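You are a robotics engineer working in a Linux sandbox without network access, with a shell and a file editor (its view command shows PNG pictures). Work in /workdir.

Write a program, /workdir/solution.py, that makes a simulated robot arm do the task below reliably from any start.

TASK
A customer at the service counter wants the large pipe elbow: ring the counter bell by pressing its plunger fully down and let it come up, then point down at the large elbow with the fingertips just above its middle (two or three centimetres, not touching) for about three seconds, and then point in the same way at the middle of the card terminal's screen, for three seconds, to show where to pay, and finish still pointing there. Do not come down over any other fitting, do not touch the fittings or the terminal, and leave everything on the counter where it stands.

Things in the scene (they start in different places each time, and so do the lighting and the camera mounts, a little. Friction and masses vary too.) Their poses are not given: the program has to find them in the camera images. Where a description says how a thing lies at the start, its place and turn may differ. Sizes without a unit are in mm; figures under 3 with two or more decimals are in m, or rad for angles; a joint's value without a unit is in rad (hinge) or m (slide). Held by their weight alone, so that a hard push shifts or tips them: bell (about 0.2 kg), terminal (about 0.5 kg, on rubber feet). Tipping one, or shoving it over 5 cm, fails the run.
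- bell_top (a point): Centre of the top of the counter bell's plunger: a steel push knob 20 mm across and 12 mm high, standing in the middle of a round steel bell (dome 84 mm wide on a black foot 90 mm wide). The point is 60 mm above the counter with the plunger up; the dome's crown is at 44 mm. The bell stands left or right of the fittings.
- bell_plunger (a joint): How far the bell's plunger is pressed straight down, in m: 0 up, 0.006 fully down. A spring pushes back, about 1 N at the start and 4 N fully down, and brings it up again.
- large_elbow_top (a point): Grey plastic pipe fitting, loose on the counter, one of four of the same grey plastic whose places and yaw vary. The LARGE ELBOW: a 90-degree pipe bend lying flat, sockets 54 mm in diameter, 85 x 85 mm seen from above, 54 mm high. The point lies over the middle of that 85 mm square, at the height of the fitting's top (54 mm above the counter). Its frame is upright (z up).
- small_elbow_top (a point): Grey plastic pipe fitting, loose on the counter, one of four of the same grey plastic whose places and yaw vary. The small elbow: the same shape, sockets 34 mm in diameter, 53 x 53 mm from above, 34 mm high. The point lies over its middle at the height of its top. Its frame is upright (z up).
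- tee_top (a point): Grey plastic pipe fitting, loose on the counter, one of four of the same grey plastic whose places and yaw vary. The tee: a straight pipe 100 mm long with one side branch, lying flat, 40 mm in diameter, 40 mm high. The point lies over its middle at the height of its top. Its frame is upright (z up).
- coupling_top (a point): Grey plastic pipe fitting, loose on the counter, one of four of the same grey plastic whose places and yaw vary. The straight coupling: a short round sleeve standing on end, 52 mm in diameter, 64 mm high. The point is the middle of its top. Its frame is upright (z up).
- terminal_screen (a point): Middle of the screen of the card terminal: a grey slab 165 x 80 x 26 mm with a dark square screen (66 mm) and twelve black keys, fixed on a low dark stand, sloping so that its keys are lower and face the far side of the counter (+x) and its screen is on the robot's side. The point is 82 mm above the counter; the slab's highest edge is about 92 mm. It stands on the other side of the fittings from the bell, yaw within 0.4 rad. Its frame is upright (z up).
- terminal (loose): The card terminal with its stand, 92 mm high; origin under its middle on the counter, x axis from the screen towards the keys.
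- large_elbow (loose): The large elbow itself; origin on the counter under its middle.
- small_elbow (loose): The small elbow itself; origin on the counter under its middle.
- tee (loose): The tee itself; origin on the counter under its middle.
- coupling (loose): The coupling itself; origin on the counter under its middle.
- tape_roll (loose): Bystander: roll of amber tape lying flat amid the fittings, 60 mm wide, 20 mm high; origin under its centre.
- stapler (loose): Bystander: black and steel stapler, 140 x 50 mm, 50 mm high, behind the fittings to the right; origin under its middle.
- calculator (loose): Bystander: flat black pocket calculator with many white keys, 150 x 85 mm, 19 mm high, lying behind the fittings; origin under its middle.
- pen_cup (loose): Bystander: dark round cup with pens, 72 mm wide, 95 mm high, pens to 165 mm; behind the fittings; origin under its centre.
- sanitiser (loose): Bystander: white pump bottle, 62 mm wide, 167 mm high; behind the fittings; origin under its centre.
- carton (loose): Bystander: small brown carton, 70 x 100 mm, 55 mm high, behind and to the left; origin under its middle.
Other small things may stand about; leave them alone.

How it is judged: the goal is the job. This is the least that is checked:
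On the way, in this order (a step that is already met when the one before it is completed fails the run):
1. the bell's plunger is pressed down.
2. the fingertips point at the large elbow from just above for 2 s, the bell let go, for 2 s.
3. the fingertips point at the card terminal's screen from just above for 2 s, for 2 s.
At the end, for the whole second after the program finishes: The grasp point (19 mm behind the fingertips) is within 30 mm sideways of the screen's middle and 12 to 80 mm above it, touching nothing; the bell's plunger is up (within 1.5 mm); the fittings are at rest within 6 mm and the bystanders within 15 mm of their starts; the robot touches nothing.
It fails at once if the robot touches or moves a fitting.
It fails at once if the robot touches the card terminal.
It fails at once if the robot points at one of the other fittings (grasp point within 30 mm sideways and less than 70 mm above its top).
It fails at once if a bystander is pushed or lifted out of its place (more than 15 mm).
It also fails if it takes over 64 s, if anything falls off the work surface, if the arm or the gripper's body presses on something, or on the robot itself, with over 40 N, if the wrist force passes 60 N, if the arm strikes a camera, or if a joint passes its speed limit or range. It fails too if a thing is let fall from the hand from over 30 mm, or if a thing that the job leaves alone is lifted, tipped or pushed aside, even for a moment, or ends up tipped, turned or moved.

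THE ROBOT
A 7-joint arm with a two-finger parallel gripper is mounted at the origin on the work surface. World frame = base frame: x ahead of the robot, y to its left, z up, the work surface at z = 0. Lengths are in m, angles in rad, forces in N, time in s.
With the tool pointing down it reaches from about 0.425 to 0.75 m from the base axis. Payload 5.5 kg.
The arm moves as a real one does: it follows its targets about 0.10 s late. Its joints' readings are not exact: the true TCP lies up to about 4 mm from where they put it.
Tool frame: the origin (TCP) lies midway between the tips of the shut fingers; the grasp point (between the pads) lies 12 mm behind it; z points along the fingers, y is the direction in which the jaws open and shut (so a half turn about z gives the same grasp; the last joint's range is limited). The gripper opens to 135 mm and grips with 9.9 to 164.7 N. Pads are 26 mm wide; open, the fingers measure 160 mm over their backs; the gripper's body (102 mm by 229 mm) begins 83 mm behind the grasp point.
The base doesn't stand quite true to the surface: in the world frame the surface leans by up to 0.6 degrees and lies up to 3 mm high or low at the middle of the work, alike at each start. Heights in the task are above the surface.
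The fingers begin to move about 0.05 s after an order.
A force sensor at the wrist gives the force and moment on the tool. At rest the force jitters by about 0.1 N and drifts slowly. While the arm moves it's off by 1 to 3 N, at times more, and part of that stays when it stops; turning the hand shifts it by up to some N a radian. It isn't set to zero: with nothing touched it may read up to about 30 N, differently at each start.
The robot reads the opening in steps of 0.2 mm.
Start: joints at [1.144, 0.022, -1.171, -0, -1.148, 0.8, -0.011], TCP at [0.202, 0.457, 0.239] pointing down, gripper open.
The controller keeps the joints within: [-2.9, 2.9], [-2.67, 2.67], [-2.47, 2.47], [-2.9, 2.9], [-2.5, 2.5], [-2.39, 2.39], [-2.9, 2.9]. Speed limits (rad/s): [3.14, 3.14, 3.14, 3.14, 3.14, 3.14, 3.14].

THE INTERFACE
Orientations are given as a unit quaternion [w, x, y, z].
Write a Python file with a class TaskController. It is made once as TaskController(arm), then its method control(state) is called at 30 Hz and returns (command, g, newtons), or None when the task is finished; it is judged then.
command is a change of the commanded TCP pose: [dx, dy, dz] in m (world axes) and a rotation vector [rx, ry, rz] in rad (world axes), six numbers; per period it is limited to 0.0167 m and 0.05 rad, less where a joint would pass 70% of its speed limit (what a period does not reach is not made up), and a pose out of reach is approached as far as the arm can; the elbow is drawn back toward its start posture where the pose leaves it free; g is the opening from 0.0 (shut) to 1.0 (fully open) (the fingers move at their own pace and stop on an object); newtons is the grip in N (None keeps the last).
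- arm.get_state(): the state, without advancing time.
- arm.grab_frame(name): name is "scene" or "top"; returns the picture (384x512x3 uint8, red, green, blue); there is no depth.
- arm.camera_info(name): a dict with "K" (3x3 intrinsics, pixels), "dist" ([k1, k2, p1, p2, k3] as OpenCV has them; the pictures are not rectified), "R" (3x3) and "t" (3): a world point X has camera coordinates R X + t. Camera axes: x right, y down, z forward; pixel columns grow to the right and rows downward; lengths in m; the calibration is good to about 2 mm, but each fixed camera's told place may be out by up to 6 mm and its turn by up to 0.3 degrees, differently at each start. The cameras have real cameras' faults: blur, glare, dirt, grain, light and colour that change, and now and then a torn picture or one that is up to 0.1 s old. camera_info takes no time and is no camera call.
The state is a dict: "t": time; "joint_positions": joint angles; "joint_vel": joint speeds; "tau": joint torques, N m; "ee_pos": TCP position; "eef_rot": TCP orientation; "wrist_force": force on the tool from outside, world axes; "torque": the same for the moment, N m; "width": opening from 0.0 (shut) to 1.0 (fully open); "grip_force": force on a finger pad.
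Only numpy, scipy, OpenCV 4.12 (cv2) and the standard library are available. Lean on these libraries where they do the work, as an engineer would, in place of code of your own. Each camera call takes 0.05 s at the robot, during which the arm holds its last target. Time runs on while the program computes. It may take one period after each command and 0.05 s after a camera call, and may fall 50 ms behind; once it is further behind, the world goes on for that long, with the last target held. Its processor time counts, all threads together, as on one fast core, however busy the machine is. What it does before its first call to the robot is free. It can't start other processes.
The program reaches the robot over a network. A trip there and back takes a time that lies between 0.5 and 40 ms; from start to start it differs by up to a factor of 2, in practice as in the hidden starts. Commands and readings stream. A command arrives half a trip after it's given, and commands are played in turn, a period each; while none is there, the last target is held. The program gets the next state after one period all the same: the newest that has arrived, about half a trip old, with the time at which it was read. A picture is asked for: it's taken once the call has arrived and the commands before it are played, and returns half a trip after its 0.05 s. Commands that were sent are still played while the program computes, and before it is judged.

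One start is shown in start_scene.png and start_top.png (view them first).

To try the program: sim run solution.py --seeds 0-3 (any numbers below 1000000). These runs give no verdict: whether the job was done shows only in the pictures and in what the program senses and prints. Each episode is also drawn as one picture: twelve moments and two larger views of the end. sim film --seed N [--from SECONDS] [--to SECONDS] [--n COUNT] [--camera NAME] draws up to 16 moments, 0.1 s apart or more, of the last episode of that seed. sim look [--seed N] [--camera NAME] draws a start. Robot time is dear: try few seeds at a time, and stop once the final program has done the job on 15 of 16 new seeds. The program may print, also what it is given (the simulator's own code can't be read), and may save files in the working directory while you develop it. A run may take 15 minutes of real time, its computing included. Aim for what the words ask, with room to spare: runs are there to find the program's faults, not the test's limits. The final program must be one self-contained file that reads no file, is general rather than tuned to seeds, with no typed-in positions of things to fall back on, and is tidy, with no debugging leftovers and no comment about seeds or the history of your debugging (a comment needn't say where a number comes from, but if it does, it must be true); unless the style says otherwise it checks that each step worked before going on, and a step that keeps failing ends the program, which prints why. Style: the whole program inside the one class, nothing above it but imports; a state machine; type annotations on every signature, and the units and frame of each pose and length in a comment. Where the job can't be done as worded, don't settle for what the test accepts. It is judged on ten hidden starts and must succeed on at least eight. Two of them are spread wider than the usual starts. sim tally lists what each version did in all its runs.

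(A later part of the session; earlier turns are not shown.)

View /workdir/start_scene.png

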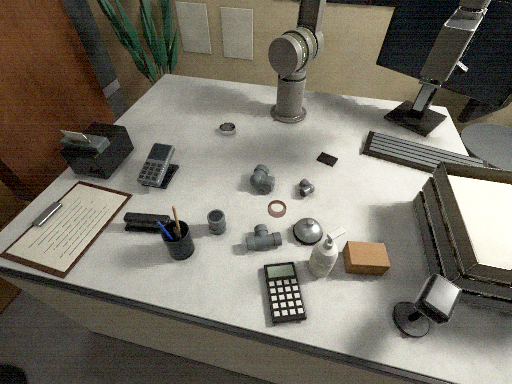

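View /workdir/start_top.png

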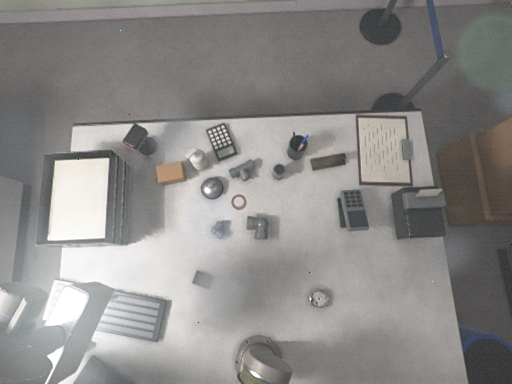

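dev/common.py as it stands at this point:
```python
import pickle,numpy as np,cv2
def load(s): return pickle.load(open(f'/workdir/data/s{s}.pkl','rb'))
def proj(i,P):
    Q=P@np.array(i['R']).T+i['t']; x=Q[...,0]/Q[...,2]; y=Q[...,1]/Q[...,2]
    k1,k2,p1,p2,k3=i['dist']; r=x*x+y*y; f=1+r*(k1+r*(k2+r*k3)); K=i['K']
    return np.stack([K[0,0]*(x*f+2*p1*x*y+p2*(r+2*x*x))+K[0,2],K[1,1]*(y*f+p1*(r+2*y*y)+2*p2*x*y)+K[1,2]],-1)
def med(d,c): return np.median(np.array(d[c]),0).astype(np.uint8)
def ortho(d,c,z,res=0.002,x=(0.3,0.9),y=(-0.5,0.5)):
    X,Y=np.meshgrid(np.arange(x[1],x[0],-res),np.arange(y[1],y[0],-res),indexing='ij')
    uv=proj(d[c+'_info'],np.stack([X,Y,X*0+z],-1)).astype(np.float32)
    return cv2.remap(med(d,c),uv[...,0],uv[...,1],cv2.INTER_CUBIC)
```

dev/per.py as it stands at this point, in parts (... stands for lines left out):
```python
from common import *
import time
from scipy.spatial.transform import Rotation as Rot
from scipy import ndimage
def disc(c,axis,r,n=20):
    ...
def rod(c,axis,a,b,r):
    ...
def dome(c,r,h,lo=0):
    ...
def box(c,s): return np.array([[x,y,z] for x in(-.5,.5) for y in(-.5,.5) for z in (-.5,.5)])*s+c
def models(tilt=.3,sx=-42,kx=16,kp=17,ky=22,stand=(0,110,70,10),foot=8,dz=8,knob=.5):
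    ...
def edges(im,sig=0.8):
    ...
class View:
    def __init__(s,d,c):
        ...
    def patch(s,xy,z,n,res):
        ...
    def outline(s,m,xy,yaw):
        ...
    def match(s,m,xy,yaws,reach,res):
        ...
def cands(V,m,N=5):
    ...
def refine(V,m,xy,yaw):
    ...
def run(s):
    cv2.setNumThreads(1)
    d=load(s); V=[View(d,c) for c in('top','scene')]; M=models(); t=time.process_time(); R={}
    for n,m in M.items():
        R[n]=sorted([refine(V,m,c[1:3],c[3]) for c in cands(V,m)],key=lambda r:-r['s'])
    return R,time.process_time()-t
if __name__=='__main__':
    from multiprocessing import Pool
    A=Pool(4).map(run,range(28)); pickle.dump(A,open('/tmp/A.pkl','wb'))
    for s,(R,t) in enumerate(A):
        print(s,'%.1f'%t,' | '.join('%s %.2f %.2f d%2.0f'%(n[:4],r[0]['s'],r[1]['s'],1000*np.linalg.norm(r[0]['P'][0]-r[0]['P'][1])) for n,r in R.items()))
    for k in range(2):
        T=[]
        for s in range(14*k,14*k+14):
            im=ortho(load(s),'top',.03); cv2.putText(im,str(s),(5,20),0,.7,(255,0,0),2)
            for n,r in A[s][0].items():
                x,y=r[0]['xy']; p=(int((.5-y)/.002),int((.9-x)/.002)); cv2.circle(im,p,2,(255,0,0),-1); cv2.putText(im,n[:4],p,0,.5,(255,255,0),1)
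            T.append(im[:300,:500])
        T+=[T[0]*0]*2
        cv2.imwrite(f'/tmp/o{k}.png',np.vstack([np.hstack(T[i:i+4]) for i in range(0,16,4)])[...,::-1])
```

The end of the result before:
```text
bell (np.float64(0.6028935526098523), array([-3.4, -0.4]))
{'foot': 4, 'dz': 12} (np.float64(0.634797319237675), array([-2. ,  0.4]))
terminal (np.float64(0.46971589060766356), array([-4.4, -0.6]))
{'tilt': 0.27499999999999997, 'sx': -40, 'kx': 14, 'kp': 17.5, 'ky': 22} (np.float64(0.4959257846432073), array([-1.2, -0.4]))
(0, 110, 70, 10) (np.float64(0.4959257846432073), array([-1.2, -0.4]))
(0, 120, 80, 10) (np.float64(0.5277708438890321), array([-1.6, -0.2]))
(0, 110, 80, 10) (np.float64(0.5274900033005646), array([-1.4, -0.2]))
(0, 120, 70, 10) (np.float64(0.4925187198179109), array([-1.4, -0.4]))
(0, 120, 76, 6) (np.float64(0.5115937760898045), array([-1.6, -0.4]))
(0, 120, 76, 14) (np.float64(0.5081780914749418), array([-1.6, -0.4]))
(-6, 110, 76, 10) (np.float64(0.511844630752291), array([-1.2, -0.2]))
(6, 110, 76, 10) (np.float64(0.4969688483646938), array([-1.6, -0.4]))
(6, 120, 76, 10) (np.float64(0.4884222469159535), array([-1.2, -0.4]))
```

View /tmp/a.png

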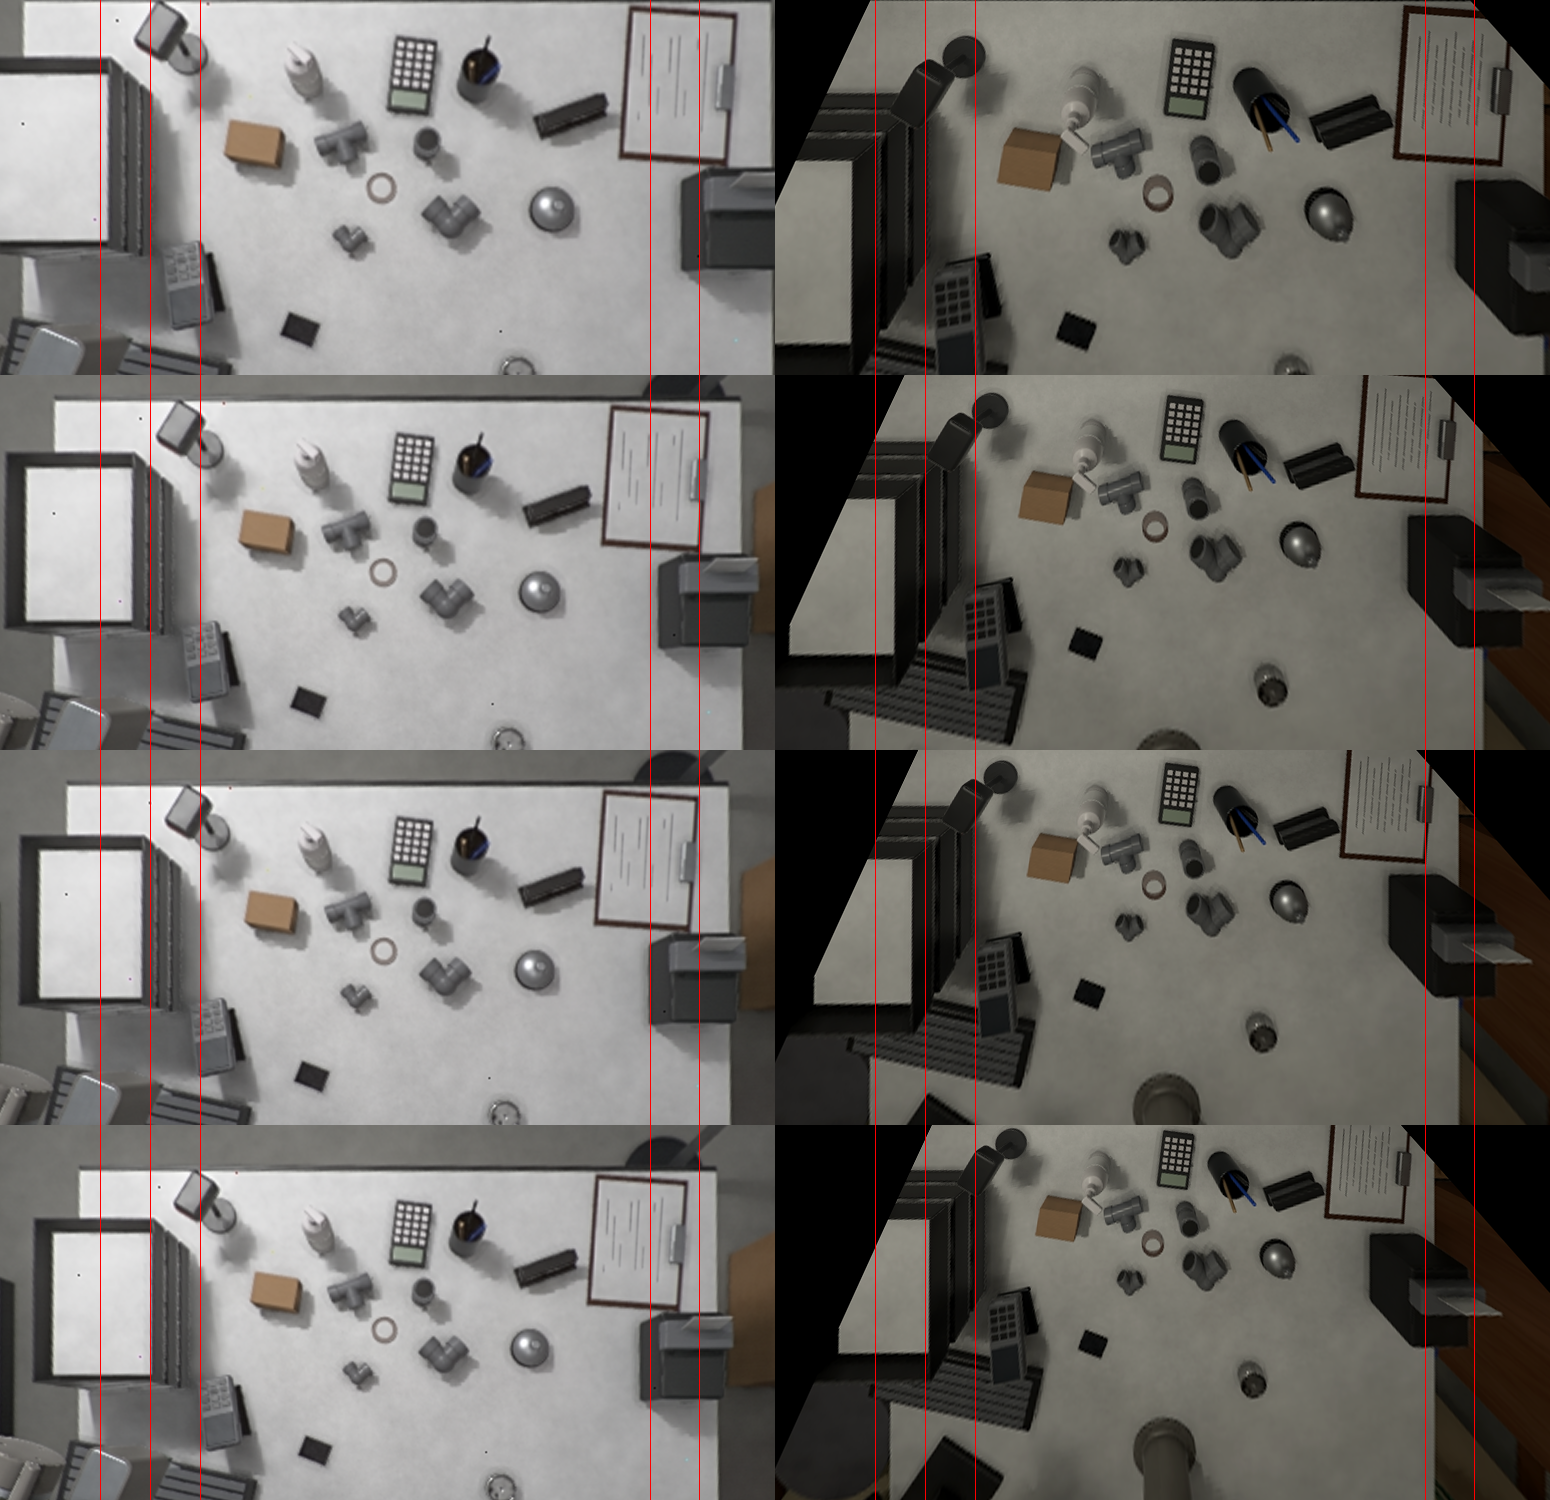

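```bash
cd /workdir; cat > solution.py <<'E'
from collections import deque
from types import SimpleNamespace
from typing import Any, Callable

import cv2
import numpy as np
from scipy import ndimage
from scipy.spatial.transform import Rotation


class TaskController:
    """Rings the counter bell, then points at the large elbow and at the terminal's screen.

    States: LOOK -> MOVE -> TARE -> PRESS -> MOVE -> RELEASED -> MOVE -> POINT (elbow)
    -> MOVE -> POINT (screen) -> DONE. A step that keeps failing leads to DONE through _fail.

    Things are found by drawing their shapes as each camera would see them and matching the
    edges. Unless a comment says otherwise, lengths are in m, angles in rad, forces in N and
    times in s, and poses are in the world frame (x ahead, y left, z up, counter at z = 0).
    """

    PERIOD = 1 / 30  # s

    # Heights above the counter, m.
    KNOB_UP = 0.060
    KNOB_DOWN = 0.054
    TARGET_HEIGHT = {"large_elbow": 0.054, "terminal": 0.082}
    TRAVEL_HEIGHT = 0.22  # of the fingertips; over everything in the work area
    POINT_GAP = 0.025  # m, from the target up to the fingertips
    POINT_TIME = 3.1  # s

    # The hand, m in the tool frame.
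    TIP_AHEAD = 0.007  # from the TCP to the fingertips, along z
    BODY_BEHIND = 0.095  # from the TCP back to the gripper's body, along z
    BODY_HALF = (0.051, 0.115)  # along x and y
    MAX_LEAN = 0.3  # rad from the vertical
    # The body is kept to x < CLEAR_X and |y| < CLEAR_Y (m, world) when it is at its lowest,
    # because tall things stand along the back and the sides of the counter.
    CLEAR_X = 0.65
    CLEAR_Y = 0.46

    # Motion.
    SPEED = 0.30  # m/s, peak
    TURN_SPEED = 0.9  # rad/s, peak
    ACCELERATION = 0.8  # m/s^2, peak
    ARRIVED = (0.002, 0.03)  # m and rad from the goal
    PRESS_SPEED = 0.008  # m/s
    PRESS_HOVER = 0.016  # m above the knob, where the press starts
    PRESS_FORCE = 9.0  # N; the spring gives 4 N at most, so this is the end stop
    BUMP_FORCE = 15.0  # N of change that counts as a collision in a free move
    # Aims for the press, m in world x and y from where the cameras put the knob.
    PRESS_AIMS = ((0.0, 0.0), (0.012, 0.0), (-0.012, 0.0), (0.0, 0.012), (0.0, -0.012))

    # Vision.
    CAMERAS = ("top", "scene")
    FRAMES = 6  # per camera and look
    LOOKS = 3
    TILE = 0.18  # m, side of a search square, within which a thing looks about the same
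    COARSE = 0.004  # m per pixel of the search
    FINE = 0.002  # m per pixel of the final fit
    MIN_SCORE = {"bell": 0.35, "terminal": 0.25, "large_elbow": 0.2}
    MIN_LEAD = 1.08  # a target's score over that of its best rival

    def __init__(self, arm: Any) -> None:
        cv2.setNumThreads(1)
        self.arm = arm
        self.models = self._build_models()
        self.states: dict[str, Callable[[dict], None]] = {
            "LOOK": self._look, "MOVE": self._move, "TARE": self._tare, "PRESS": self._press,
            "RELEASED": self._released, "POINT": self._point}
        self.state = "LOOK"
        self.ticks = 0  # periods spent in the present state
        self.looks = 0
        self.presses = 0
        self.places: dict[str, np.ndarray] = {}  # x, y of the knob, elbow and screen, m, world
        self.targets = ["large_elbow", "terminal"]  # still to be pointed at
        self.counter_z = 0.0  # m, the counter's height as the arm reads it
        self.forces: deque = deque(maxlen=6)  # latest wrist forces, N, world
        self.free_force = np.zeros(3)  # wrist force with nothing touched, N, world
        self.trace: list[tuple[float, float]] = []  # press: fingertip height in m, push in N
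        self.rung = False
        self.route: deque = deque()  # commanded poses still to come, one per period
        self.goal = (np.zeros(3), Rotation.identity())  # pose at the end of the route
        self.after_move = "DONE"
        self.settling = 0  # periods since the route ran out
        self.corrections = 0
        start = arm.get_state()
        self.tip, self.rotation = self._pose(start)  # commanded fingertip pose, m, world

    def control(self, state: dict) -> tuple[np.ndarray, float, float | None] | None:
        """Runs the present state and sends the change it made to the commanded pose."""
        if self.state == "DONE":
            return None
        self.forces.append(np.array(state["wrist_force"]))
        self.ticks += 1
        tip, rotation = self.tip.copy(), self.rotation
        self.states[self.state](state)
        ahead = [0.0, 0.0, self.TIP_AHEAD]
        shift = self.tip - self.rotation.apply(ahead) - (tip - rotation.apply(ahead))
        turn = (self.rotation * rotation.inv()).as_rotvec()
        return np.concatenate([shift, turn]), 0.0, None

    # ------------------------------------------------------------------ states

    def _enter(self, name: str) -> None:
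        self.state, self.ticks = name, 0

    def _fail(self, reason: str) -> None:
        """Draws the hand straight up and ends the program."""
        print(f"Giving up: {reason}")
        self._start_move([(np.append(self.tip[:2], self.TRAVEL_HEIGHT), self.rotation)], "DONE")

    def _look(self, state: dict) -> None:
        """Finds the three targets while the arm is still out of the cameras' way."""
        if self.ticks < 3:
            return
        self.looks += 1
        found = self._survey(self._take_views())
        unsure = [name for name, least in self.MIN_SCORE.items() if name not in found
                  or found[name].score < max(least, self.MIN_LEAD * found[name].rival)]
        if not unsure:
            for name in self.MIN_SCORE:
                self.places[name] = found[name].xy
                print(f"{name} at {np.round(found[name].xy, 3)} m, match {found[name].score:.2f}")
            self._visit(self.places["bell"], self.KNOB_UP + self.PRESS_HOVER,
                        self._bell_posture(), "TARE")
        elif self.looks >= self.LOOKS:
            self._fail(f"could not make out: {', '.join(unsure)}")

    def _move(self, state: dict) -> None:
        """Plays the route, then checks that the hand has come to rest at its end."""
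        if self.route:
            self.tip, self.rotation = self.route.popleft()
            return
        self.settling += 1
        if self.settling < 8 or (np.abs(state["joint_vel"]).max() > 0.03 and self.settling < 30):
            return
        tip, rotation = self._pose(state)
        miss, twist = self.goal[0] - tip, self.goal[1] * rotation.inv()
        arrived = np.linalg.norm(miss) < self.ARRIVED[0] and twist.magnitude() < self.ARRIVED[1]
        if arrived or self.after_move == "DONE":
            self._enter(self.after_move)
        elif self.corrections >= 3:
            self._fail(f"the arm stays {np.linalg.norm(miss) * 1000:.0f} mm from its goal")
        else:
            self.corrections += 1
            self.settling = 0
            self.route.extend(self._leg((self.tip, self.rotation),
                                        (self.tip + miss, twist * self.rotation)))

    def _tare(self, state: dict) -> None:
        """Reads the force sensor's zero just above the knob."""
        if self.ticks < self.forces.maxlen:
            return
        if state["width"] > 0.03:
            if self.ticks > 60:
                self._fail("the fingers do not shut")
            return
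        self.free_force = np.mean(self.forces, axis=0)
        self.trace = []
        self.presses += 1
        self._enter("PRESS")

    def _press(self, state: dict) -> None:
        """Creeps down until the plunger meets its end stop, then backs off."""
        height = self._pose(state)[0][2]
        push = self.forces[-1][2] - self.free_force[2]
        self.trace.append((height, push))
        if push < self.PRESS_FORCE and height > self.KNOB_DOWN - 0.015:
            self.tip = self.tip - [0.0, 0.0, self.PRESS_SPEED * self.PERIOD]
            return
        self.rung = push >= self.PRESS_FORCE
        if self.rung:
            self.counter_z = height - self.KNOB_DOWN
        hover = np.append(self.tip[:2], self.KNOB_UP + self.PRESS_HOVER)
        self._start_move([(hover, self.rotation)], "RELEASED")

    def _released(self, state: dict) -> None:
        """Goes on if the bell was rung; else tries again a little to one side."""
        if self.rung:
            print("bell rung")
            self._visit_target()
        elif self.presses < len(self.PRESS_AIMS):
            print("the plunger was not felt, trying again")
            aim = self.places["bell"] + self.PRESS_AIMS[self.presses]
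            self._start_move([(np.append(aim, self.tip[2]), self.rotation)], "TARE")
        else:
            self._fail("the bell's plunger was never felt going down")

    def _point(self, state: dict) -> None:
        """Holds still over the present target."""
        if self.ticks * self.PERIOD < self.POINT_TIME:
            return
        print(f"pointed at {self.targets.pop(0)}")
        if self.targets:
            self._visit_target()
        else:
            self._enter("DONE")

    # ------------------------------------------------------------------ motion

    def _pose(self, state: dict) -> tuple[np.ndarray, Rotation]:
        """The measured fingertip position (m, world) and tool orientation."""
        rotation = Rotation.from_quat(state["eef_rot"], scalar_first=True)
        return state["ee_pos"] + rotation.apply([0.0, 0.0, self.TIP_AHEAD]), rotation

    @staticmethod
    def _downward(heading: float) -> Rotation:
        """Tool pointing down, its -x axis at `heading` (rad about world z from world x)."""
        return Rotation.from_euler("yz", [np.pi, heading])

    def _bell_posture(self) -> Rotation:
        """Turns the body's narrow side to the nearer border, and leans away if it is too near."""
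        x, y = self.places["bell"]
        beside = abs(y) + self.BODY_HALF[1] > self.CLEAR_Y
        heading = np.copysign(np.pi / 2, y) if beside else 0.0
        overhang = self.BODY_HALF[0] + (abs(y) - self.CLEAR_Y if beside else x - self.CLEAR_X)
        lean = np.clip(overhang / self.BODY_BEHIND, 0.0, self.MAX_LEAN)
        return self._downward(heading) * Rotation.from_euler("y", -lean)

    def _visit_target(self) -> None:
        name = self.targets[0]
        x, y = self.places[name]
        beside = abs(y) + self.BODY_HALF[1] > self.CLEAR_Y
        heading = np.copysign(np.pi / 2, y) if beside else 0.0
        height = self.counter_z + self.TARGET_HEIGHT[name] + self.POINT_GAP
        self._visit(self.places[name], height, self._downward(heading), "POINT")

    def _visit(self, xy: np.ndarray, height: float, rotation: Rotation, then: str) -> None:
        """Goes straight up, across, and straight down to fingertips at xy, height (m, world)."""
        top = max(self.tip[2], self.TRAVEL_HEIGHT)
        self._start_move([(np.append(self.tip[:2], top), self.rotation),
                          (np.append(xy, self.TRAVEL_HEIGHT), rotation),
                          (np.append(xy, height), rotation)], then)

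    def _start_move(self, poses: list[tuple[np.ndarray, Rotation]], then: str) -> None:
        """Plans a route through fingertip poses (m, world); state `then` follows it."""
        self.route.clear()
        for start, end in zip([(self.tip, self.rotation)] + poses, poses):
            self.route.extend(self._leg(start, end))
        self.goal, self.after_move = poses[-1], then
        self.settling = self.corrections = 0
        self._enter("MOVE")

    def _leg(self, start: tuple[np.ndarray, Rotation],
             end: tuple[np.ndarray, Rotation]) -> list[tuple[np.ndarray, Rotation]]:
        """Smooth fingertip poses (m, world), one per period, on an arc about the base axis."""
        a, b = (np.array([np.hypot(p[0], p[1]), np.arctan2(p[1], p[0]), p[2]])
                for p in (start[0], end[0]))  # radius m, bearing rad, height m
        length = np.linalg.norm((b - a) * [1.0, max(a[0], b[0]), 1.0])
        turn = (end[1] * start[1].inv()).as_rotvec()
        duration = np.pi / 2 * max(length / self.SPEED, np.linalg.norm(turn) / self.TURN_SPEED,
                                   np.sqrt(2 * length / self.ACCELERATION))
        phases = np.linspace(0.0, np.pi, int(duration / self.PERIOD) + 2)[1:]
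        poses = []
        for share in (1 - np.cos(phases)) / 2:
            radius, bearing, z = a + share * (b - a)
            poses.append((np.array([radius * np.cos(bearing), radius * np.sin(bearing), z]),
                          Rotation.from_rotvec(share * turn) * start[1]))
        return poses

    # ------------------------------------------------------------------ shapes

    @staticmethod
    def _disc(centre: Any, axis: int, radius: float) -> np.ndarray:
        """Points round a circle normal to an axis (mm, the thing's frame)."""
        angles = np.linspace(0, 2 * np.pi, 20, endpoint=False)
        ring = np.stack([0 * angles, radius * np.cos(angles), radius * np.sin(angles)], axis=1)
        return np.roll(ring, axis, axis=1) + centre

    def _rod(self, base: Any, axis: int, start: float, end: float, radius: float) -> np.ndarray:
        """A cylinder from `start` to `end` along an axis through `base` (mm, the thing's frame)."""
        return np.vstack([self._disc(base + at * np.eye(3)[axis], axis, radius)
                          for at in (start, end)])

    def _ball(self, centre: Any, radius: float, height: float, lowest: float) -> np.ndarray:
        """A spheroid from latitude `lowest` (rad) up to its crown (mm, the thing's frame)."""
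        return np.vstack([self._disc(np.add(centre, [0, 0, height * np.sin(a)]), 2,
                                     radius * np.cos(a)) for a in np.linspace(lowest, np.pi / 2, 7)])

    @staticmethod
    def _box(centre: Any, size: Any) -> np.ndarray:
        """The corners of a box (mm, the thing's frame)."""
        return (np.array(list(np.ndindex(2, 2, 2))) - 0.5) * size + centre

    def _pipe(self, hub: np.ndarray, axis: int, socket: float, end: float,
              radii: tuple[float, float, float]) -> list[tuple]:
        """One leg of a fitting; radii are of pipe, socket and bore (mm, the thing's frame)."""
        outward = np.eye(3)[axis] * np.sign(end)
        return [(self._rod(hub, axis, 0, socket, radii[0]), 100, None),
                (self._rod(hub, axis, socket, end, radii[1]), 130, None),
                (self._disc(hub + abs(end) * outward, axis, radii[2]), 230, outward)]

    def _build_models(self) -> dict[str, SimpleNamespace]:
        """Each thing as convex parts: (points, darkness 0-255, facing if it is one-sided).

        Points are written in mm in an upright frame on the counter under the thing's middle
        (for the terminal, under its screen's middle) and stored in m.
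        """
        origin = np.zeros(3)
        hub = np.array([-15.5, -15.5, 27])
        elbow = [(self._ball(hub, 23, 23, -np.pi / 2), 100, None)]
        for axis in (0, 1):
            elbow += self._pipe(hub, axis, 34, 58, (23, 27, 20))
        tee = []
        for axis, sign in ((0, 1), (0, -1), (1, 1)):
            tee += self._pipe(np.array([0, -15, 20]), axis, 31 * sign, 50 * sign, (17, 20, 15))
        coupling = [(self._rod(origin, 2, 0, 64, 24), 100, None),
                    (self._rod(origin, 2, 28, 36, 26), 100, None),
                    (self._disc([0, 0, 64], 2, 19), 190, None)]
        bell = [(self._rod(origin, 2, 0, 6, 45), 200, None),
                (self._ball([0, 0, 12], 42, 32, 0.0), 100, None),
                (self._rod(origin, 2, 48, 60, 10), 80, None)]
        slab = [(self._box([40, 0, -13], [165, 80, 26]), 100),
                (self._box(origin, [66, 66, 0]), 160)]
        slab += [(self._box([54 + 17.5 * row, 22 * (column - 1), 1], [11, 16, 2]), 180)
                 for row, column in np.ndindex(4, 3)]
        slope = Rotation.from_euler("y", 0.275)
        terminal = [(self._box([36, 0, 5], [115, 80, 10]), 200, None)]
        terminal += [(slope.apply(points) + [0, 0, 82], dark, None) for points, dark in slab]
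        cup = [(self._rod(origin, 2, 0, 95, 36), 150, None),
               (self._disc([0, 0, 95], 2, 32), 200, None)]
        calculator = [(self._box([0, 0, 8], [150, 85, 16]), 200, None),
                      (self._box([-50, 0, 16], [32, 70, 0]), 50, None)]
        calculator += [(self._box([-19 + 20 * row, 19 * (column - 1.5), 18], [13, 13, 2]), 10, None)
                       for row, column in np.ndindex(5, 4)]
        carton = [(self._box([0, 0, 27.5], [70, 100, 55]), 130, None),
                  (self._box([0, 0, 55], [70, 100, 0]), 70, None)]

        round_ = np.zeros(1)
        any_yaw = np.arange(24) * np.pi / 12
        ahead = np.linspace(-0.6, 0.6, 11)
        # Per thing: parts, height of the plane it is matched in (mm), radius that no other
        # thing can share (mm), yaws to try (rad), and the search area's x and y limits (m, world).
        middle, wide = (0.29, 0.83, -0.36, 0.36), (0.24, 0.78, -0.54, 0.54)
        back = (0.58, 0.94, -0.36, 0.54)
        table = {"large_elbow": (elbow, 27, 35, any_yaw, middle),
                 "tee": (tee, 20, 25, any_yaw, middle),
                 "coupling": (coupling, 40, 24, round_, middle),
                 "bell": (bell, 20, 45, round_, wide),
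                 "terminal": (terminal, 70, 40, ahead, wide),
                 "pen_cup": (cup, 50, 36, round_, back),
                 "calculator": (calculator, 17, 42, ahead, back),
                 "carton": (carton, 40, 35, any_yaw[:12], back)}
        return {name: SimpleNamespace(
                    parts=[(points / 1000, dark, facing) for points, dark, facing in parts],
                    plane=plane / 1000, radius=radius / 1000, yaws=yaws, area=area,
                    depth_sorted=name in ("large_elbow", "tee"))
                for name, (parts, plane, radius, yaws, area) in table.items()}

    # ------------------------------------------------------------------ vision

    def _take_views(self) -> list[SimpleNamespace]:
        """Per camera: calibration, and log brightness with grain and torn frames averaged out."""
        views = []
        for name in self.CAMERAS:
            frames = [self.arm.grab_frame(name) for _ in range(self.FRAMES)]
            grey = np.sort(np.array(frames, np.float32).mean(axis=3), axis=0)[1:-1].mean(axis=0)
            info = {key: np.array(self.arm.camera_info(name)[key], float)
                    for key in ("K", "dist", "R", "t")}
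            # eye: the camera's place; bias: how far off it sees things in x, y (both m, world).
            views.append(SimpleNamespace(image=np.log(grey + 10), eye=-info["R"].T @ info["t"],
                                         bias=np.zeros(2), **info))
        return views

    @staticmethod
    def _rectify(view: SimpleNamespace, xy: np.ndarray, z: float, half: int,
                 step: float) -> np.ndarray:
        """The picture laid on the plane at height z round xy (m, world): rows x, columns y."""
        corner = np.append(xy + view.bias - half * step, z)
        to_camera = np.column_stack([view.R[:, 1] * step, view.R[:, 0] * step,
                                     view.R @ corner + view.t])
        maps = cv2.initUndistortRectifyMap(view.K, view.dist, np.linalg.inv(to_camera), np.eye(3),
                                           (2 * half + 1,) * 2, cv2.CV_32FC1)
        return cv2.remap(view.image, *maps, cv2.INTER_CUBIC, borderMode=cv2.BORDER_REPLICATE)

    @staticmethod
    def _project(view: SimpleNamespace, model: SimpleNamespace, xy: np.ndarray,
                 yaw: float) -> list[tuple[np.ndarray, int]]:
        """The parts, back to front, cast on the model's plane (m, world axes, relative to xy)."""
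        turn = Rotation.from_euler("z", yaw).as_matrix()
        eye = view.eye - np.append(xy, 0.0)
        parts = [(points @ turn.T, dark) for points, dark, facing in model.parts
                 if facing is None or turn @ facing @ eye > 0]
        if model.depth_sorted:
            parts = [parts[i] for i in np.argsort([p.mean(axis=0) @ eye for p, _ in parts])]
        return [(eye[:2] + (p[:, :2] - eye[:2]) * (eye[2] - model.plane) / (eye[2] - p[:, 2:]), dark)
                for p, dark in parts]

    @staticmethod
    def _draw(parts: list[tuple[np.ndarray, int]], half: int, step: float) -> np.ndarray:
        """Paints projected parts dark on light, at `step` m per pixel, 3 times oversampled."""
        size = 2 * half + 1
        canvas = np.zeros((3 * size, 3 * size), np.uint8)
        for points, dark in parts:
            pixels = np.rint(((points[:, ::-1] / step + half) * 3 + 1) * 16).astype(np.int32)
            cv2.fillConvexPoly(canvas, cv2.convexHull(pixels), dark, cv2.LINE_8, 4)
        return cv2.resize(canvas, (size, size), interpolation=cv2.INTER_AREA) * np.float32(-0.01)

    @staticmethod
    def _edges(image: np.ndarray, step: float, blur: float, floor: float,
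               adaptive: bool) -> np.ndarray:
        """Edge directions, fading out below a slope of `floor` per mm; step and blur are in m.

        Most of the weight is on the doubled angle, which ignores which side is the darker:
        a grey fitting is darker than the counter but may be lighter than a shadow.
        """
        image = cv2.GaussianBlur(image, (0, 0), blur / step)
        gx = cv2.Sobel(image, -1, 1, 0, scale=0.001 / step / 8)
        gy = cv2.Sobel(image, -1, 0, 1, scale=0.001 / step / 8)
        energy = gx * gx + gy * gy + 1e-12
        level = energy + floor ** 2
        if adaptive:
            level += cv2.GaussianBlur(energy, (0, 0), 0.008 / step)
        signed, unsigned = np.sqrt(0.15 / level), np.sqrt(0.85 / (level * energy))
        return cv2.merge([gx * signed, gy * signed,
                          (gx * gx - gy * gy) * unsigned, 2 * gx * gy * unsigned])

    def _match(self, view: SimpleNamespace, model: SimpleNamespace, xy: np.ndarray,
               yaws: np.ndarray, reach: int, step: float) -> np.ndarray:
        """Edge agreement (1 at best) by yaw, x and y, up to `reach` steps from xy (m, world)."""
        outlines = [self._project(view, model, xy, yaw) for yaw in yaws]
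        half = int(max(np.abs(p).max() for parts in outlines for p, _ in parts) / step) + 4
        seen = self._edges(self._rectify(view, xy, model.plane, half + reach, step),
                           step, step / 2, 0.004, True)
        scores = []
        for parts in outlines:
            drawn = self._edges(self._draw(parts, half, step), step, 0.001 + step / 4, 0.06, False)
            weight = np.linalg.norm(drawn, axis=2, keepdims=True)
            scores.append(cv2.matchTemplate(seen, drawn * weight, cv2.TM_CCORR) / (weight ** 2).sum())
        return np.array(scores)

    def _search(self, views: list[SimpleNamespace], name: str, slack: int,
                count: int) -> list[SimpleNamespace]:
        """The best distinct fits of a thing, best first; a view may be `slack` pixels off."""
        model = self.models[name]
        reach = int(self.TILE / 2 / self.COARSE) + 2
        peaks = []
        for x in np.arange(model.area[0] + self.TILE / 2, model.area[1], self.TILE):
            for y in np.arange(model.area[2] + self.TILE / 2, model.area[3], self.TILE):
                centre = np.array([x, y])
                scores = sum(ndimage.maximum_filter(
                    self._match(view, model, centre, model.yaws, reach, self.COARSE),
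                    (1, 2 * slack + 1, 2 * slack + 1)) for view in views)
                best = scores.max(axis=0)
                for i, j in np.argwhere(best == ndimage.maximum_filter(best, 7)):
                    peaks.append((best[i, j], *(centre + (np.array([i, j]) - reach) * self.COARSE),
                                  model.yaws[scores[:, i, j].argmax()]))
        distinct: list[tuple] = []
        for _, x, y, yaw in sorted(peaks, reverse=True):
            if all(np.hypot(x - other[0], y - other[1]) > 0.02 for other in distinct):
                distinct.append((x, y, yaw))
            if len(distinct) == count:
                break
        fits = [self._refine(views, name, np.array([x, y]), yaw, slack) for x, y, yaw in distinct]
        return self._best_first(fits)

    def _refine(self, views: list[SimpleNamespace], name: str, xy: np.ndarray, yaw: float,
                slack: int) -> SimpleNamespace:
        """Fits a thing closely near xy (m, world) and yaw (rad)."""
        model = self.models[name]
        yaws = yaw + (np.linspace(-0.15, 0.15, 7) if len(model.yaws) > 1 else np.zeros(1))
        play = 1 + round(slack * self.COARSE / self.FINE)  # pixels by which each view may be off
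        reach = 4 + 2 * play
        maps = [self._match(view, model, xy, yaws, reach, self.FINE) for view in views]
        joint = sum(ndimage.maximum_filter(m, (1, 2 * play + 1, 2 * play + 1)) for m in maps)
        k, i, j = np.unravel_index(joint.argmax(), joint.shape)
        rows, columns = np.indices(joint.shape[1:])
        near = (np.abs(rows - i) <= play) & (np.abs(columns - j) <= play)
        seen_at = [xy + (np.array(ndimage.maximum_position(m[k], near)) - reach) * self.FINE
                   for m in maps]
        return SimpleNamespace(name=name, score=joint.max() / len(views), rival=0.0, yaw=yaws[k],
                               xy=np.mean(seen_at, axis=0), split=seen_at[0] - seen_at[1])

    @staticmethod
    def _best_first(fits: list[SimpleNamespace]) -> list[SimpleNamespace]:
        return [fits[i] for i in np.argsort([-fit.score for fit in fits])]

    def _overlap(self, a: SimpleNamespace, b: SimpleNamespace) -> bool:
        """Whether two fits claim the same spot on the counter."""
        spines = []
        for fit in (a, b):
            # The long things' centre lines, m along their own x axes.
            along = {"terminal": (0.0, 0.04, 0.08), "calculator": (-0.035, 0.0, 0.035)}
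            spines.append(fit.xy + np.outer(along.get(fit.name, (0.0,)),
                                            [np.cos(fit.yaw), np.sin(fit.yaw)]))
        gap = np.linalg.norm(spines[0][:, None] - spines[1], axis=2).min()
        return gap < self.models[a.name].radius + self.models[b.name].radius

    def _survey(self, views: list[SimpleNamespace]) -> dict[str, SimpleNamespace]:
        """Places every modelled thing (xy in m, world); the best fit gets a disputed spot."""
        # Round things are easy to find and show by how much the two cameras disagree.
        split = np.median([self._search(views, name, 3, 2)[0].split
                           for name in ("bell", "coupling", "pen_cup")], axis=0)
        views[0].bias, views[1].bias = split / 2, -split / 2
        fits = []
        for name in self.models:
            fits += self._search(views, name, 0, 10 if name == "large_elbow" else 3)
        found: dict[str, SimpleNamespace] = {}
        for fit in self._best_first(fits):
            if any(self._overlap(fit, other) for other in found.values()):
                continue
            if fit.name in found:
                found[fit.name].rival = max(found[fit.name].rival, fit.score)
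            else:
                found[fit.name] = fit
        return found
E
cat > dev/off.py <<'E'
import sys,time,glob,re; sys.path.insert(0,'/workdir')
from common import *
from solution import TaskController
class Arm:
    def __init__(s,d): s.d=d; s.n=0
    def get_state(s): return s.d['state']
    def camera_info(s,c): return s.d[c+'_info']
    def grab_frame(s,c): s.n+=1; return s.d[c][s.n%len(s.d[c])]
def run(s):
    c=TaskController(Arm(load(s))); t=time.process_time(); f=c._survey(c._take_views()); return f,time.process_time()-t
if __name__=='__main__':
    from multiprocessing import Pool
    S=list(eval(sys.argv[1])); A=Pool(4).map(run,S); pickle.dump(dict(zip(S,A)),open('/tmp/B.pkl','wb')); T=[]
    for s,(f,t) in zip(S,A):
        print(s,'%.1f'%t,' | '.join('%s %.2f %.2f'%(n[:4],f[n].score,f[n].rival) if n in f else n+' none' for n in('large_elbow','bell','terminal','tee','coupling','pen_cup','calculator','carton')))
        im=ortho(load(s),'top',.04)[:300,:500].copy(); cv2.putText(im,str(s),(5,20),0,.7,(255,0,0),2)
        for n,r in f.items():
            x,y=r.xy; p=(int((.5-y)/.002),int((.9-x)/.002)); cv2.circle(im,p,2,(255,0,0),-1); cv2.putText(im,n[:4],p,0,.5,(255,0,0) if n[0]=='l' else (255,255,0),1)
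        T.append(im)
    T+=[T[0]*0]*(-len(T)%16)
    for k in range(len(T)//16): cv2.imwrite(f'/tmp/o{k}.png',np.vstack([np.hstack(T[16*k+i:16*k+i+4]) for i in range(0,16,4)])[...,::-1])
E
cd dev; OMP_NUM_THREADS=1 OPENBLAS_NUM_THREADS=1 python3 off.py "range(28)"
```

View /tmp/o0.png

```text
0 6.8 larg 0.51 0.24 | bell 0.61 0.29 | term 0.54 0.00 | tee 0.44 0.00 | coup 0.62 0.35 | pen_ 0.55 0.22 | calc 0.48 0.00 | cart 0.47 0.00
1 6.5 larg 0.54 0.27 | bell 0.64 0.25 | term 0.54 0.00 | tee 0.37 0.00 | coup 0.67 0.32 | pen_ 0.56 0.25 | calc 0.49 0.00 | cart 0.54 0.00
2 6.7 larg 0.51 0.31 | bell 0.64 0.22 | term 0.51 0.00 | tee 0.46 0.00 | coup 0.62 0.37 | pen_ 0.53 0.30 | calc 0.49 0.00 | cart 0.57 0.28
3 6.4 larg 0.43 0.26 | bell 0.55 0.00 | term 0.55 0.13 | tee 0.45 0.00 | coup 0.63 0.35 | pen_ 0.51 0.29 | calc 0.49 0.00 | cart 0.59 0.28
4 6.7 larg 0.38 0.27 | bell 0.66 0.22 | term 0.53 0.00 | tee 0.46 0.00 | coup 0.68 0.36 | pen_ 0.50 0.31 | calc 0.49 0.00 | cart 0.60 0.24
5 6.5 larg 0.52 0.22 | bell 0.60 0.25 | term 0.54 0.00 | tee 0.44 0.00 | coup 0.62 0.32 | pen_ 0.51 0.22 | calc 0.50 0.00 | cart 0.50 0.00
6 6.7 larg 0.52 0.00 | bell 0.64 0.25 | term 0.48 0.00 | tee 0.44 0.00 | coup 0.63 0.36 | pen_ 0.52 0.25 | calc 0.49 0.00 | cart 0.51 0.00
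7 6.5 larg 0.47 0.22 | bell 0.62 0.00 | term 0.56 0.00 | tee 0.44 0.00 | coup 0.65 0.37 | pen_ 0.53 0.20 | calc 0.48 0.00 | cart 0.61 0.00
8 6.5 larg 0.53 0.00 | bell 0.62 0.00 | term 0.51 0.13 | tee 0.41 0.00 | coup 0.64 0.35 | pen_ 0.52 0.22 | calc 0.49 0.00 | cart 0.59 0.00
9 6.3 larg 0.41 0.23 | bell 0.54 0.41 | term 0.54 0.00 | tee 0.37 0.00 | coup 0.62 0.35 | pen_ 0.48 0.22 | calc 0.47 0.00 | cart 0.57 0.00
10 6.5 larg 0.53 0.22 | bell 0.65 0.23 | term 0.52 0.00 | tee 0.45 0.00 | coup 0.64 0.36 | pen_ 0.53 0.21 | calc 0.49 0.00 | cart 0.56 0.26
11 6.3 larg 0.45 0.20 | bell 0.59 0.25 | term 0.55 0.00 | tee 0.52 0.00 | coup 0.65 0.35 | pen_ 0.52 0.21 | calc 0.49 0.00 | cart 0.54 0.00
12 6.4 larg 0.34 0.22 | bell 0.64 0.00 | term 0.48 0.00 | tee 0.45 0.20 | coup 0.67 0.37 | pen_ 0.52 0.19 | calc 0.48 0.00 | cart 0.53 0.00
13 6.3 larg 0.48 0.21 | bell 0.65 0.27 | term 0.42 0.00 | tee 0.45 0.00 | coup 0.66 0.35 | pen_ 0.54 0.22 | calc 0.50 0.00 | cart 0.52 0.00
14 6.4 larg 0.49 0.00 | bell 0.65 0.30 | term 0.56 0.20 | tee 0.31 0.00 | coup 0.67 0.34 | pen_ 0.51 0.22 | calc 0.48 0.00 | cart 0.55 0.00
15 6.3 larg 0.56 0.23 | bell 0.65 0.35 | term 0.42 0.00 | tee 0.43 0.00 | coup 0.68 0.36 | pen_ 0.55 0.22 | calc 0.50 0.00 | cart 0.67 0.00
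16 6.3 larg 0.40 0.00 | bell 0.63 0.22 | term 0.52 0.17 | tee 0.43 0.00 | coup 0.65 0.38 | pen_ 0.50 0.20 | calc 0.48 0.00 | cart 0.54 0.00
17 6.5 larg 0.49 0.00 | bell 0.62 0.00 | term 0.52 0.00 | tee 0.38 0.00 | coup 0.69 0.34 | pen_ 0.55 0.26 | calc 0.47 0.00 | cart 0.56 0.00
18 6.4 larg 0.34 0.20 | bell 0.64 0.00 | term 0.52 0.00 | tee 0.42 0.00 | coup 0.63 0.37 | pen_ 0.56 0.22 | calc 0.46 0.00 | cart 0.52 0.00
19 6.5 larg 0.55 0.27 | bell 0.62 0.00 | term 0.54 0.00 | tee 0.48 0.00 | coup 0.66 0.34 | pen_ 0.52 0.22 | calc 0.47 0.00 | cart 0.58 0.25
20 6.3 larg 0.52 0.00 | bell 0.65 0.00 | term 0.56 0.00 | tee 0.49 0.00 | coup 0.51 0.37 | pen_ 0.54 0.21 | calc 0.48 0.00 | cart 0.55 0.00
21 6.4 larg 0.41 0.21 | bell 0.64 0.23 | term 0.55 0.17 | tee 0.43 0.00 | coup 0.65 0.35 | pen_ 0.57 0.21 | calc 0.51 0.00 | cart 0.60 0.00
22 6.4 larg 0.53 0.00 | bell 0.63 0.00 | term 0.51 0.00 | tee 0.49 0.00 | coup 0.69 0.35 | pen_ 0.58 0.23 | calc 0.50 0.00 | cart 0.63 0.00
23 6.5 larg 0.43 0.21 | bell 0.57 0.00 | term 0.53 0.00 | tee 0.41 0.18 | coup 0.63 0.37 | pen_ 0.53 0.00 | calc 0.47 0.00 | cart 0.62 0.00
24 6.5 larg 0.54 0.00 | bell 0.64 0.25 | term 0.53 0.17 | tee 0.48 0.00 | coup 0.57 0.36 | pen_ 0.50 0.20 | calc 0.46 0.00 | cart 0.57 0.00
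25 6.3 larg 0.52 0.00 | bell 0.65 0.27 | term 0.52 0.00 | tee 0.33 0.00 | coup 0.65 0.33 | pen_ 0.52 0.23 | calc 0.49 0.00 | cart 0.50 0.00
26 6.3 larg 0.52 0.23 | bell 0.53 0.00 | term 0.54 0.00 | tee 0.44 0.00 | coup 0.65 0.37 | pen_ 0.54 0.21 | calc 0.48 0.00 | cart 0.58 0.00
27 6.3 larg 0.46 0.23 | bell 0.65 0.23 | term 0.53 0.00 | tee 0.37 0.00 | coup 0.59 0.37 | pen_ 0.48 0.24 | calc 0.46 0.00 | cart 0.55 0.00
```

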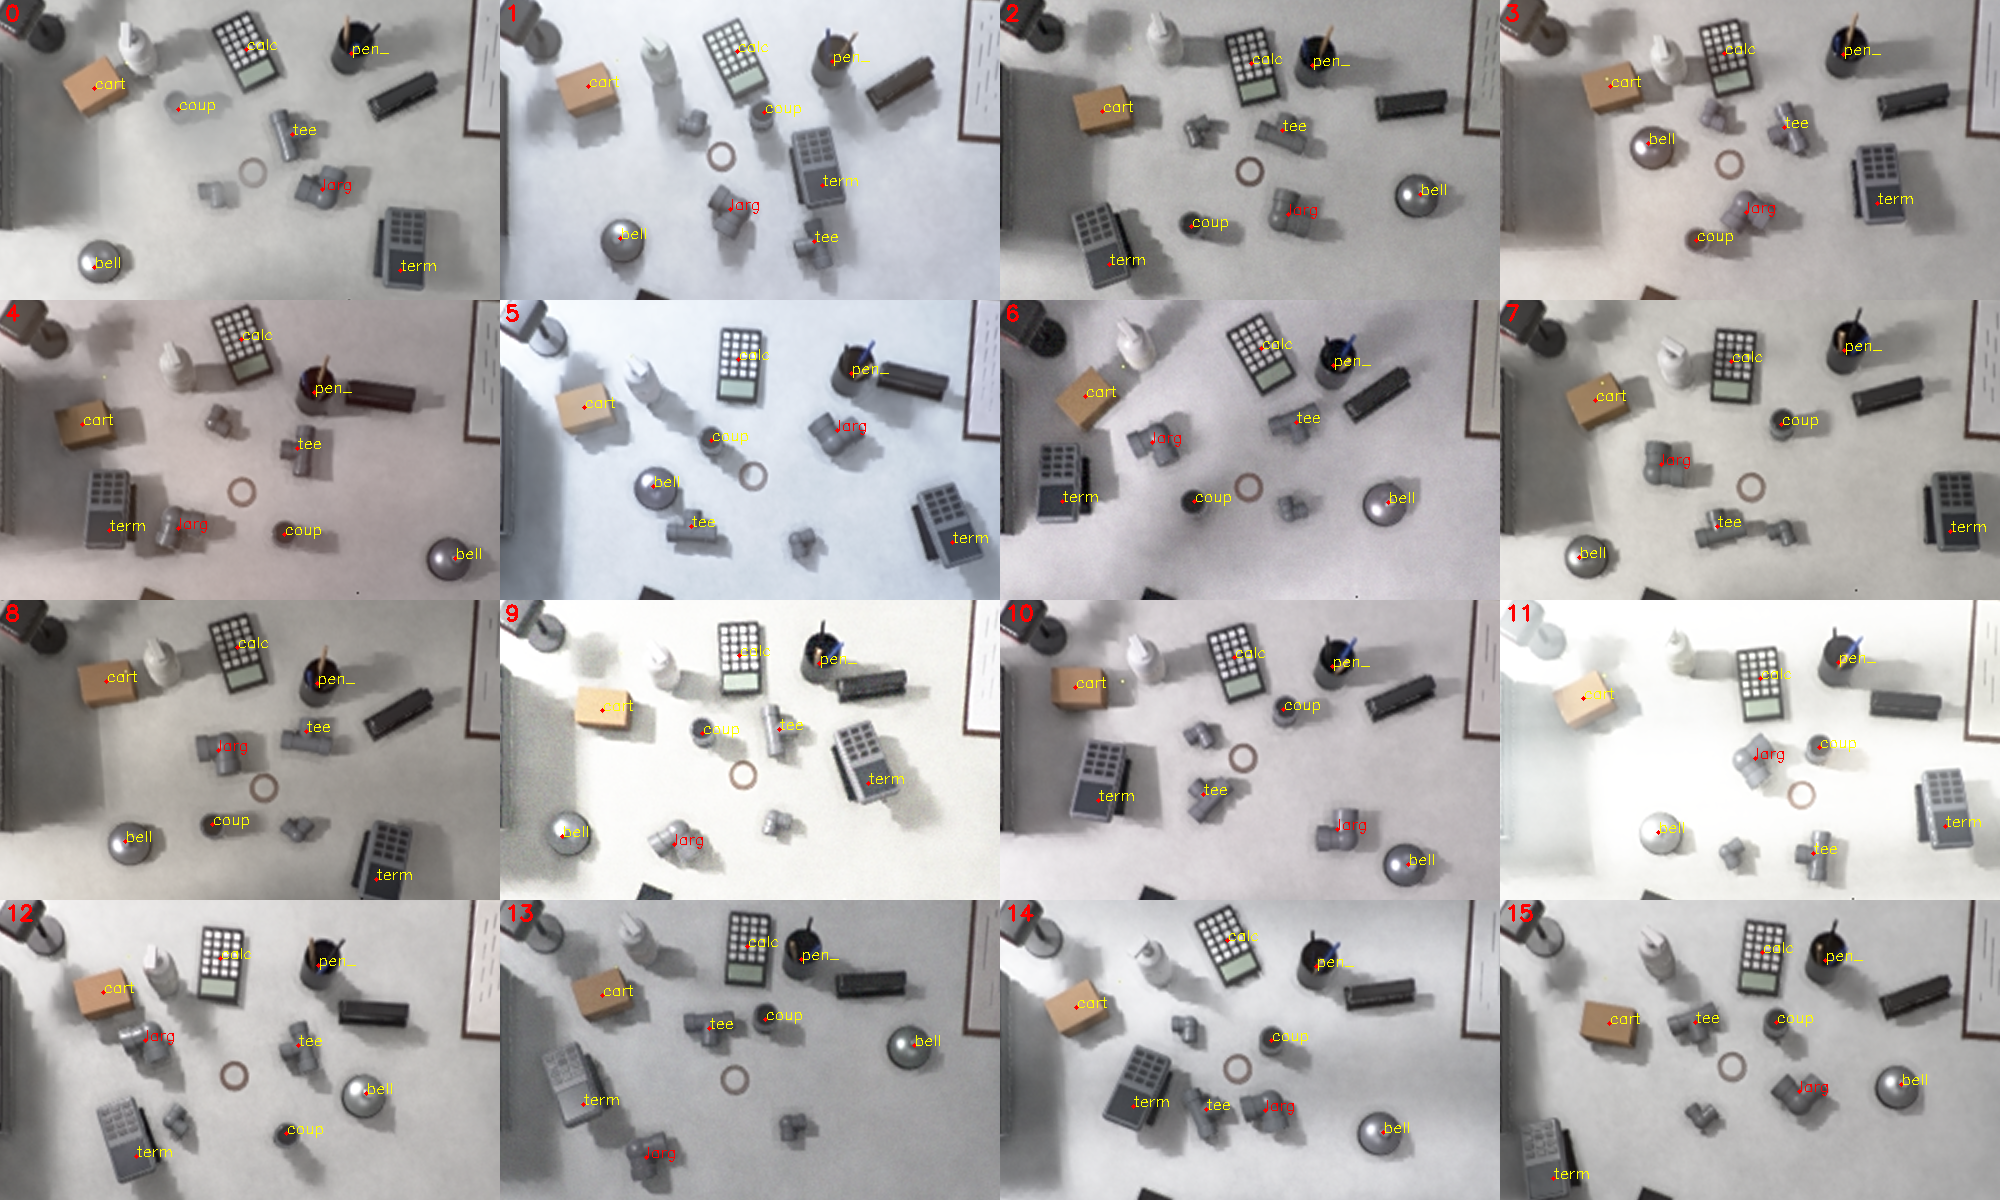

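```bash
cd /workdir; cat > dev/tail.py <<'E'


import pickle, time
_Base = TaskController
class TaskController(_Base):
    def __init__(s, arm):
        super().__init__(arm); s.log=[]; s.shots=[]; s.name='data/log_%d.pkl'%time.time_ns()
    def control(s, st):
        name=s.state
        if (name=='POINT' and s.ticks==40) or (name=='TARE' and s.ticks==0):
            s.shots.append((name,st,{c:([s.arm.grab_frame(c) for _ in range(2)],s.arm.camera_info(c)) for c in ('scene',)}))
        r=super().control(st); s.log.append((name,dict(st),s.tip.copy()))
        if r is None:
            pickle.dump(dict(log=s.log,shots=s.shots,places=s.places,cz=s.counter_z),open(s.name,'wb')); print(s.name,'counter_z',s.counter_z)
        return r
E
cat > dev/go.sh <<'E'
cd /workdir; cat solution.py dev/tail.py > dev/logged.py; [ -n "$2" ] && echo "$2" >> dev/logged.py
sim run dev/logged.py --seeds $1 | tee /tmp/run.log
python3 - <<'P'
import re,os
for b in open('/tmp/run.log').read().split('seed ')[1:]:
    m=re.search(r'data/log_\d+.pkl',b)
    if m: os.rename(m[0],'data/L%s.pkl'%b.split(':')[0])
P
E
cd dev; python3 -c "
from common import *
B=pickle.load(open('/tmp/B.pkl','rb'));G=pickle.load(open('gt.pkl','rb'))
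for a,b in(('large_elbow','large'),('bell','bell'),('terminal','terminal')): print(a,[int(1000*np.linalg.norm(B[s][0][a].xy-G[s][b]['xy'])) for s in G])"; bash go.sh 1-2; ls ../pics
```

```text
large_elbow [0, 0, 0, 17, 10, 0, 0, 0, 0, 11, 0, 0, 11, 1, 1, 0, 0, 1, 16, 1, 0, 0, 0, 15, 1, 0, 0, 0]
bell [0, 1, 0, 1, 1, 1, 0, 1, 1, 1, 0, 0, 0, 0, 1, 0, 1, 1, 1, 1, 0, 0, 0, 1, 0, 1, 1, 0]
terminal [3, 4, 3, 2, 4, 3, 8, 3, 3, 2, 4, 3, 3, 10, 2, 5, 3, 2, 3, 3, 2, 3, 2, 3, 3, 3, 2, 5]
seed 1: ran (29.22 s, 6.27 s of it while the program computed)
  peaks (forces smoothed over 0.04 s; joint_speed as a share of its limit): {'wrist_N': 16.25, 'joint_speed': 0.19}
  printed:
    bell at [0.424 0.259] m, match 0.64
    terminal at [ 0.53  -0.144] m, match 0.54
    large_elbow at [0.482 0.04 ] m, match 0.54
    bell rung
    pointed at large_elbow
    pointed at terminal
    data/log_1799214883435700882.pkl counter_z -0.002710918737973002
seed 2: ran (34.76 s, 6.37 s of it while the program computed)
  peaks (forces smoothed over 0.04 s; joint_speed as a share of its limit): {'wrist_N': 13.32, 'joint_speed': 0.2}
  printed:
    bell at [ 0.511 -0.34 ] m, match 0.64
    terminal at [0.371 0.281] m, match 0.51
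    large_elbow at [ 0.472 -0.077] m, match 0.51
    bell rung
    pointed at large_elbow
    pointed at terminal
    data/log_1799214883419464003.pkl counter_z -0.004680985614836257
seed 1 drawn, picture: /workdir/pics/film_30_1.png
seed 2 drawn, picture: /workdir/pics/film_30_2.png
2 run
film_30_1.png
film_30_2.png
look_1.png
look_2.png
```

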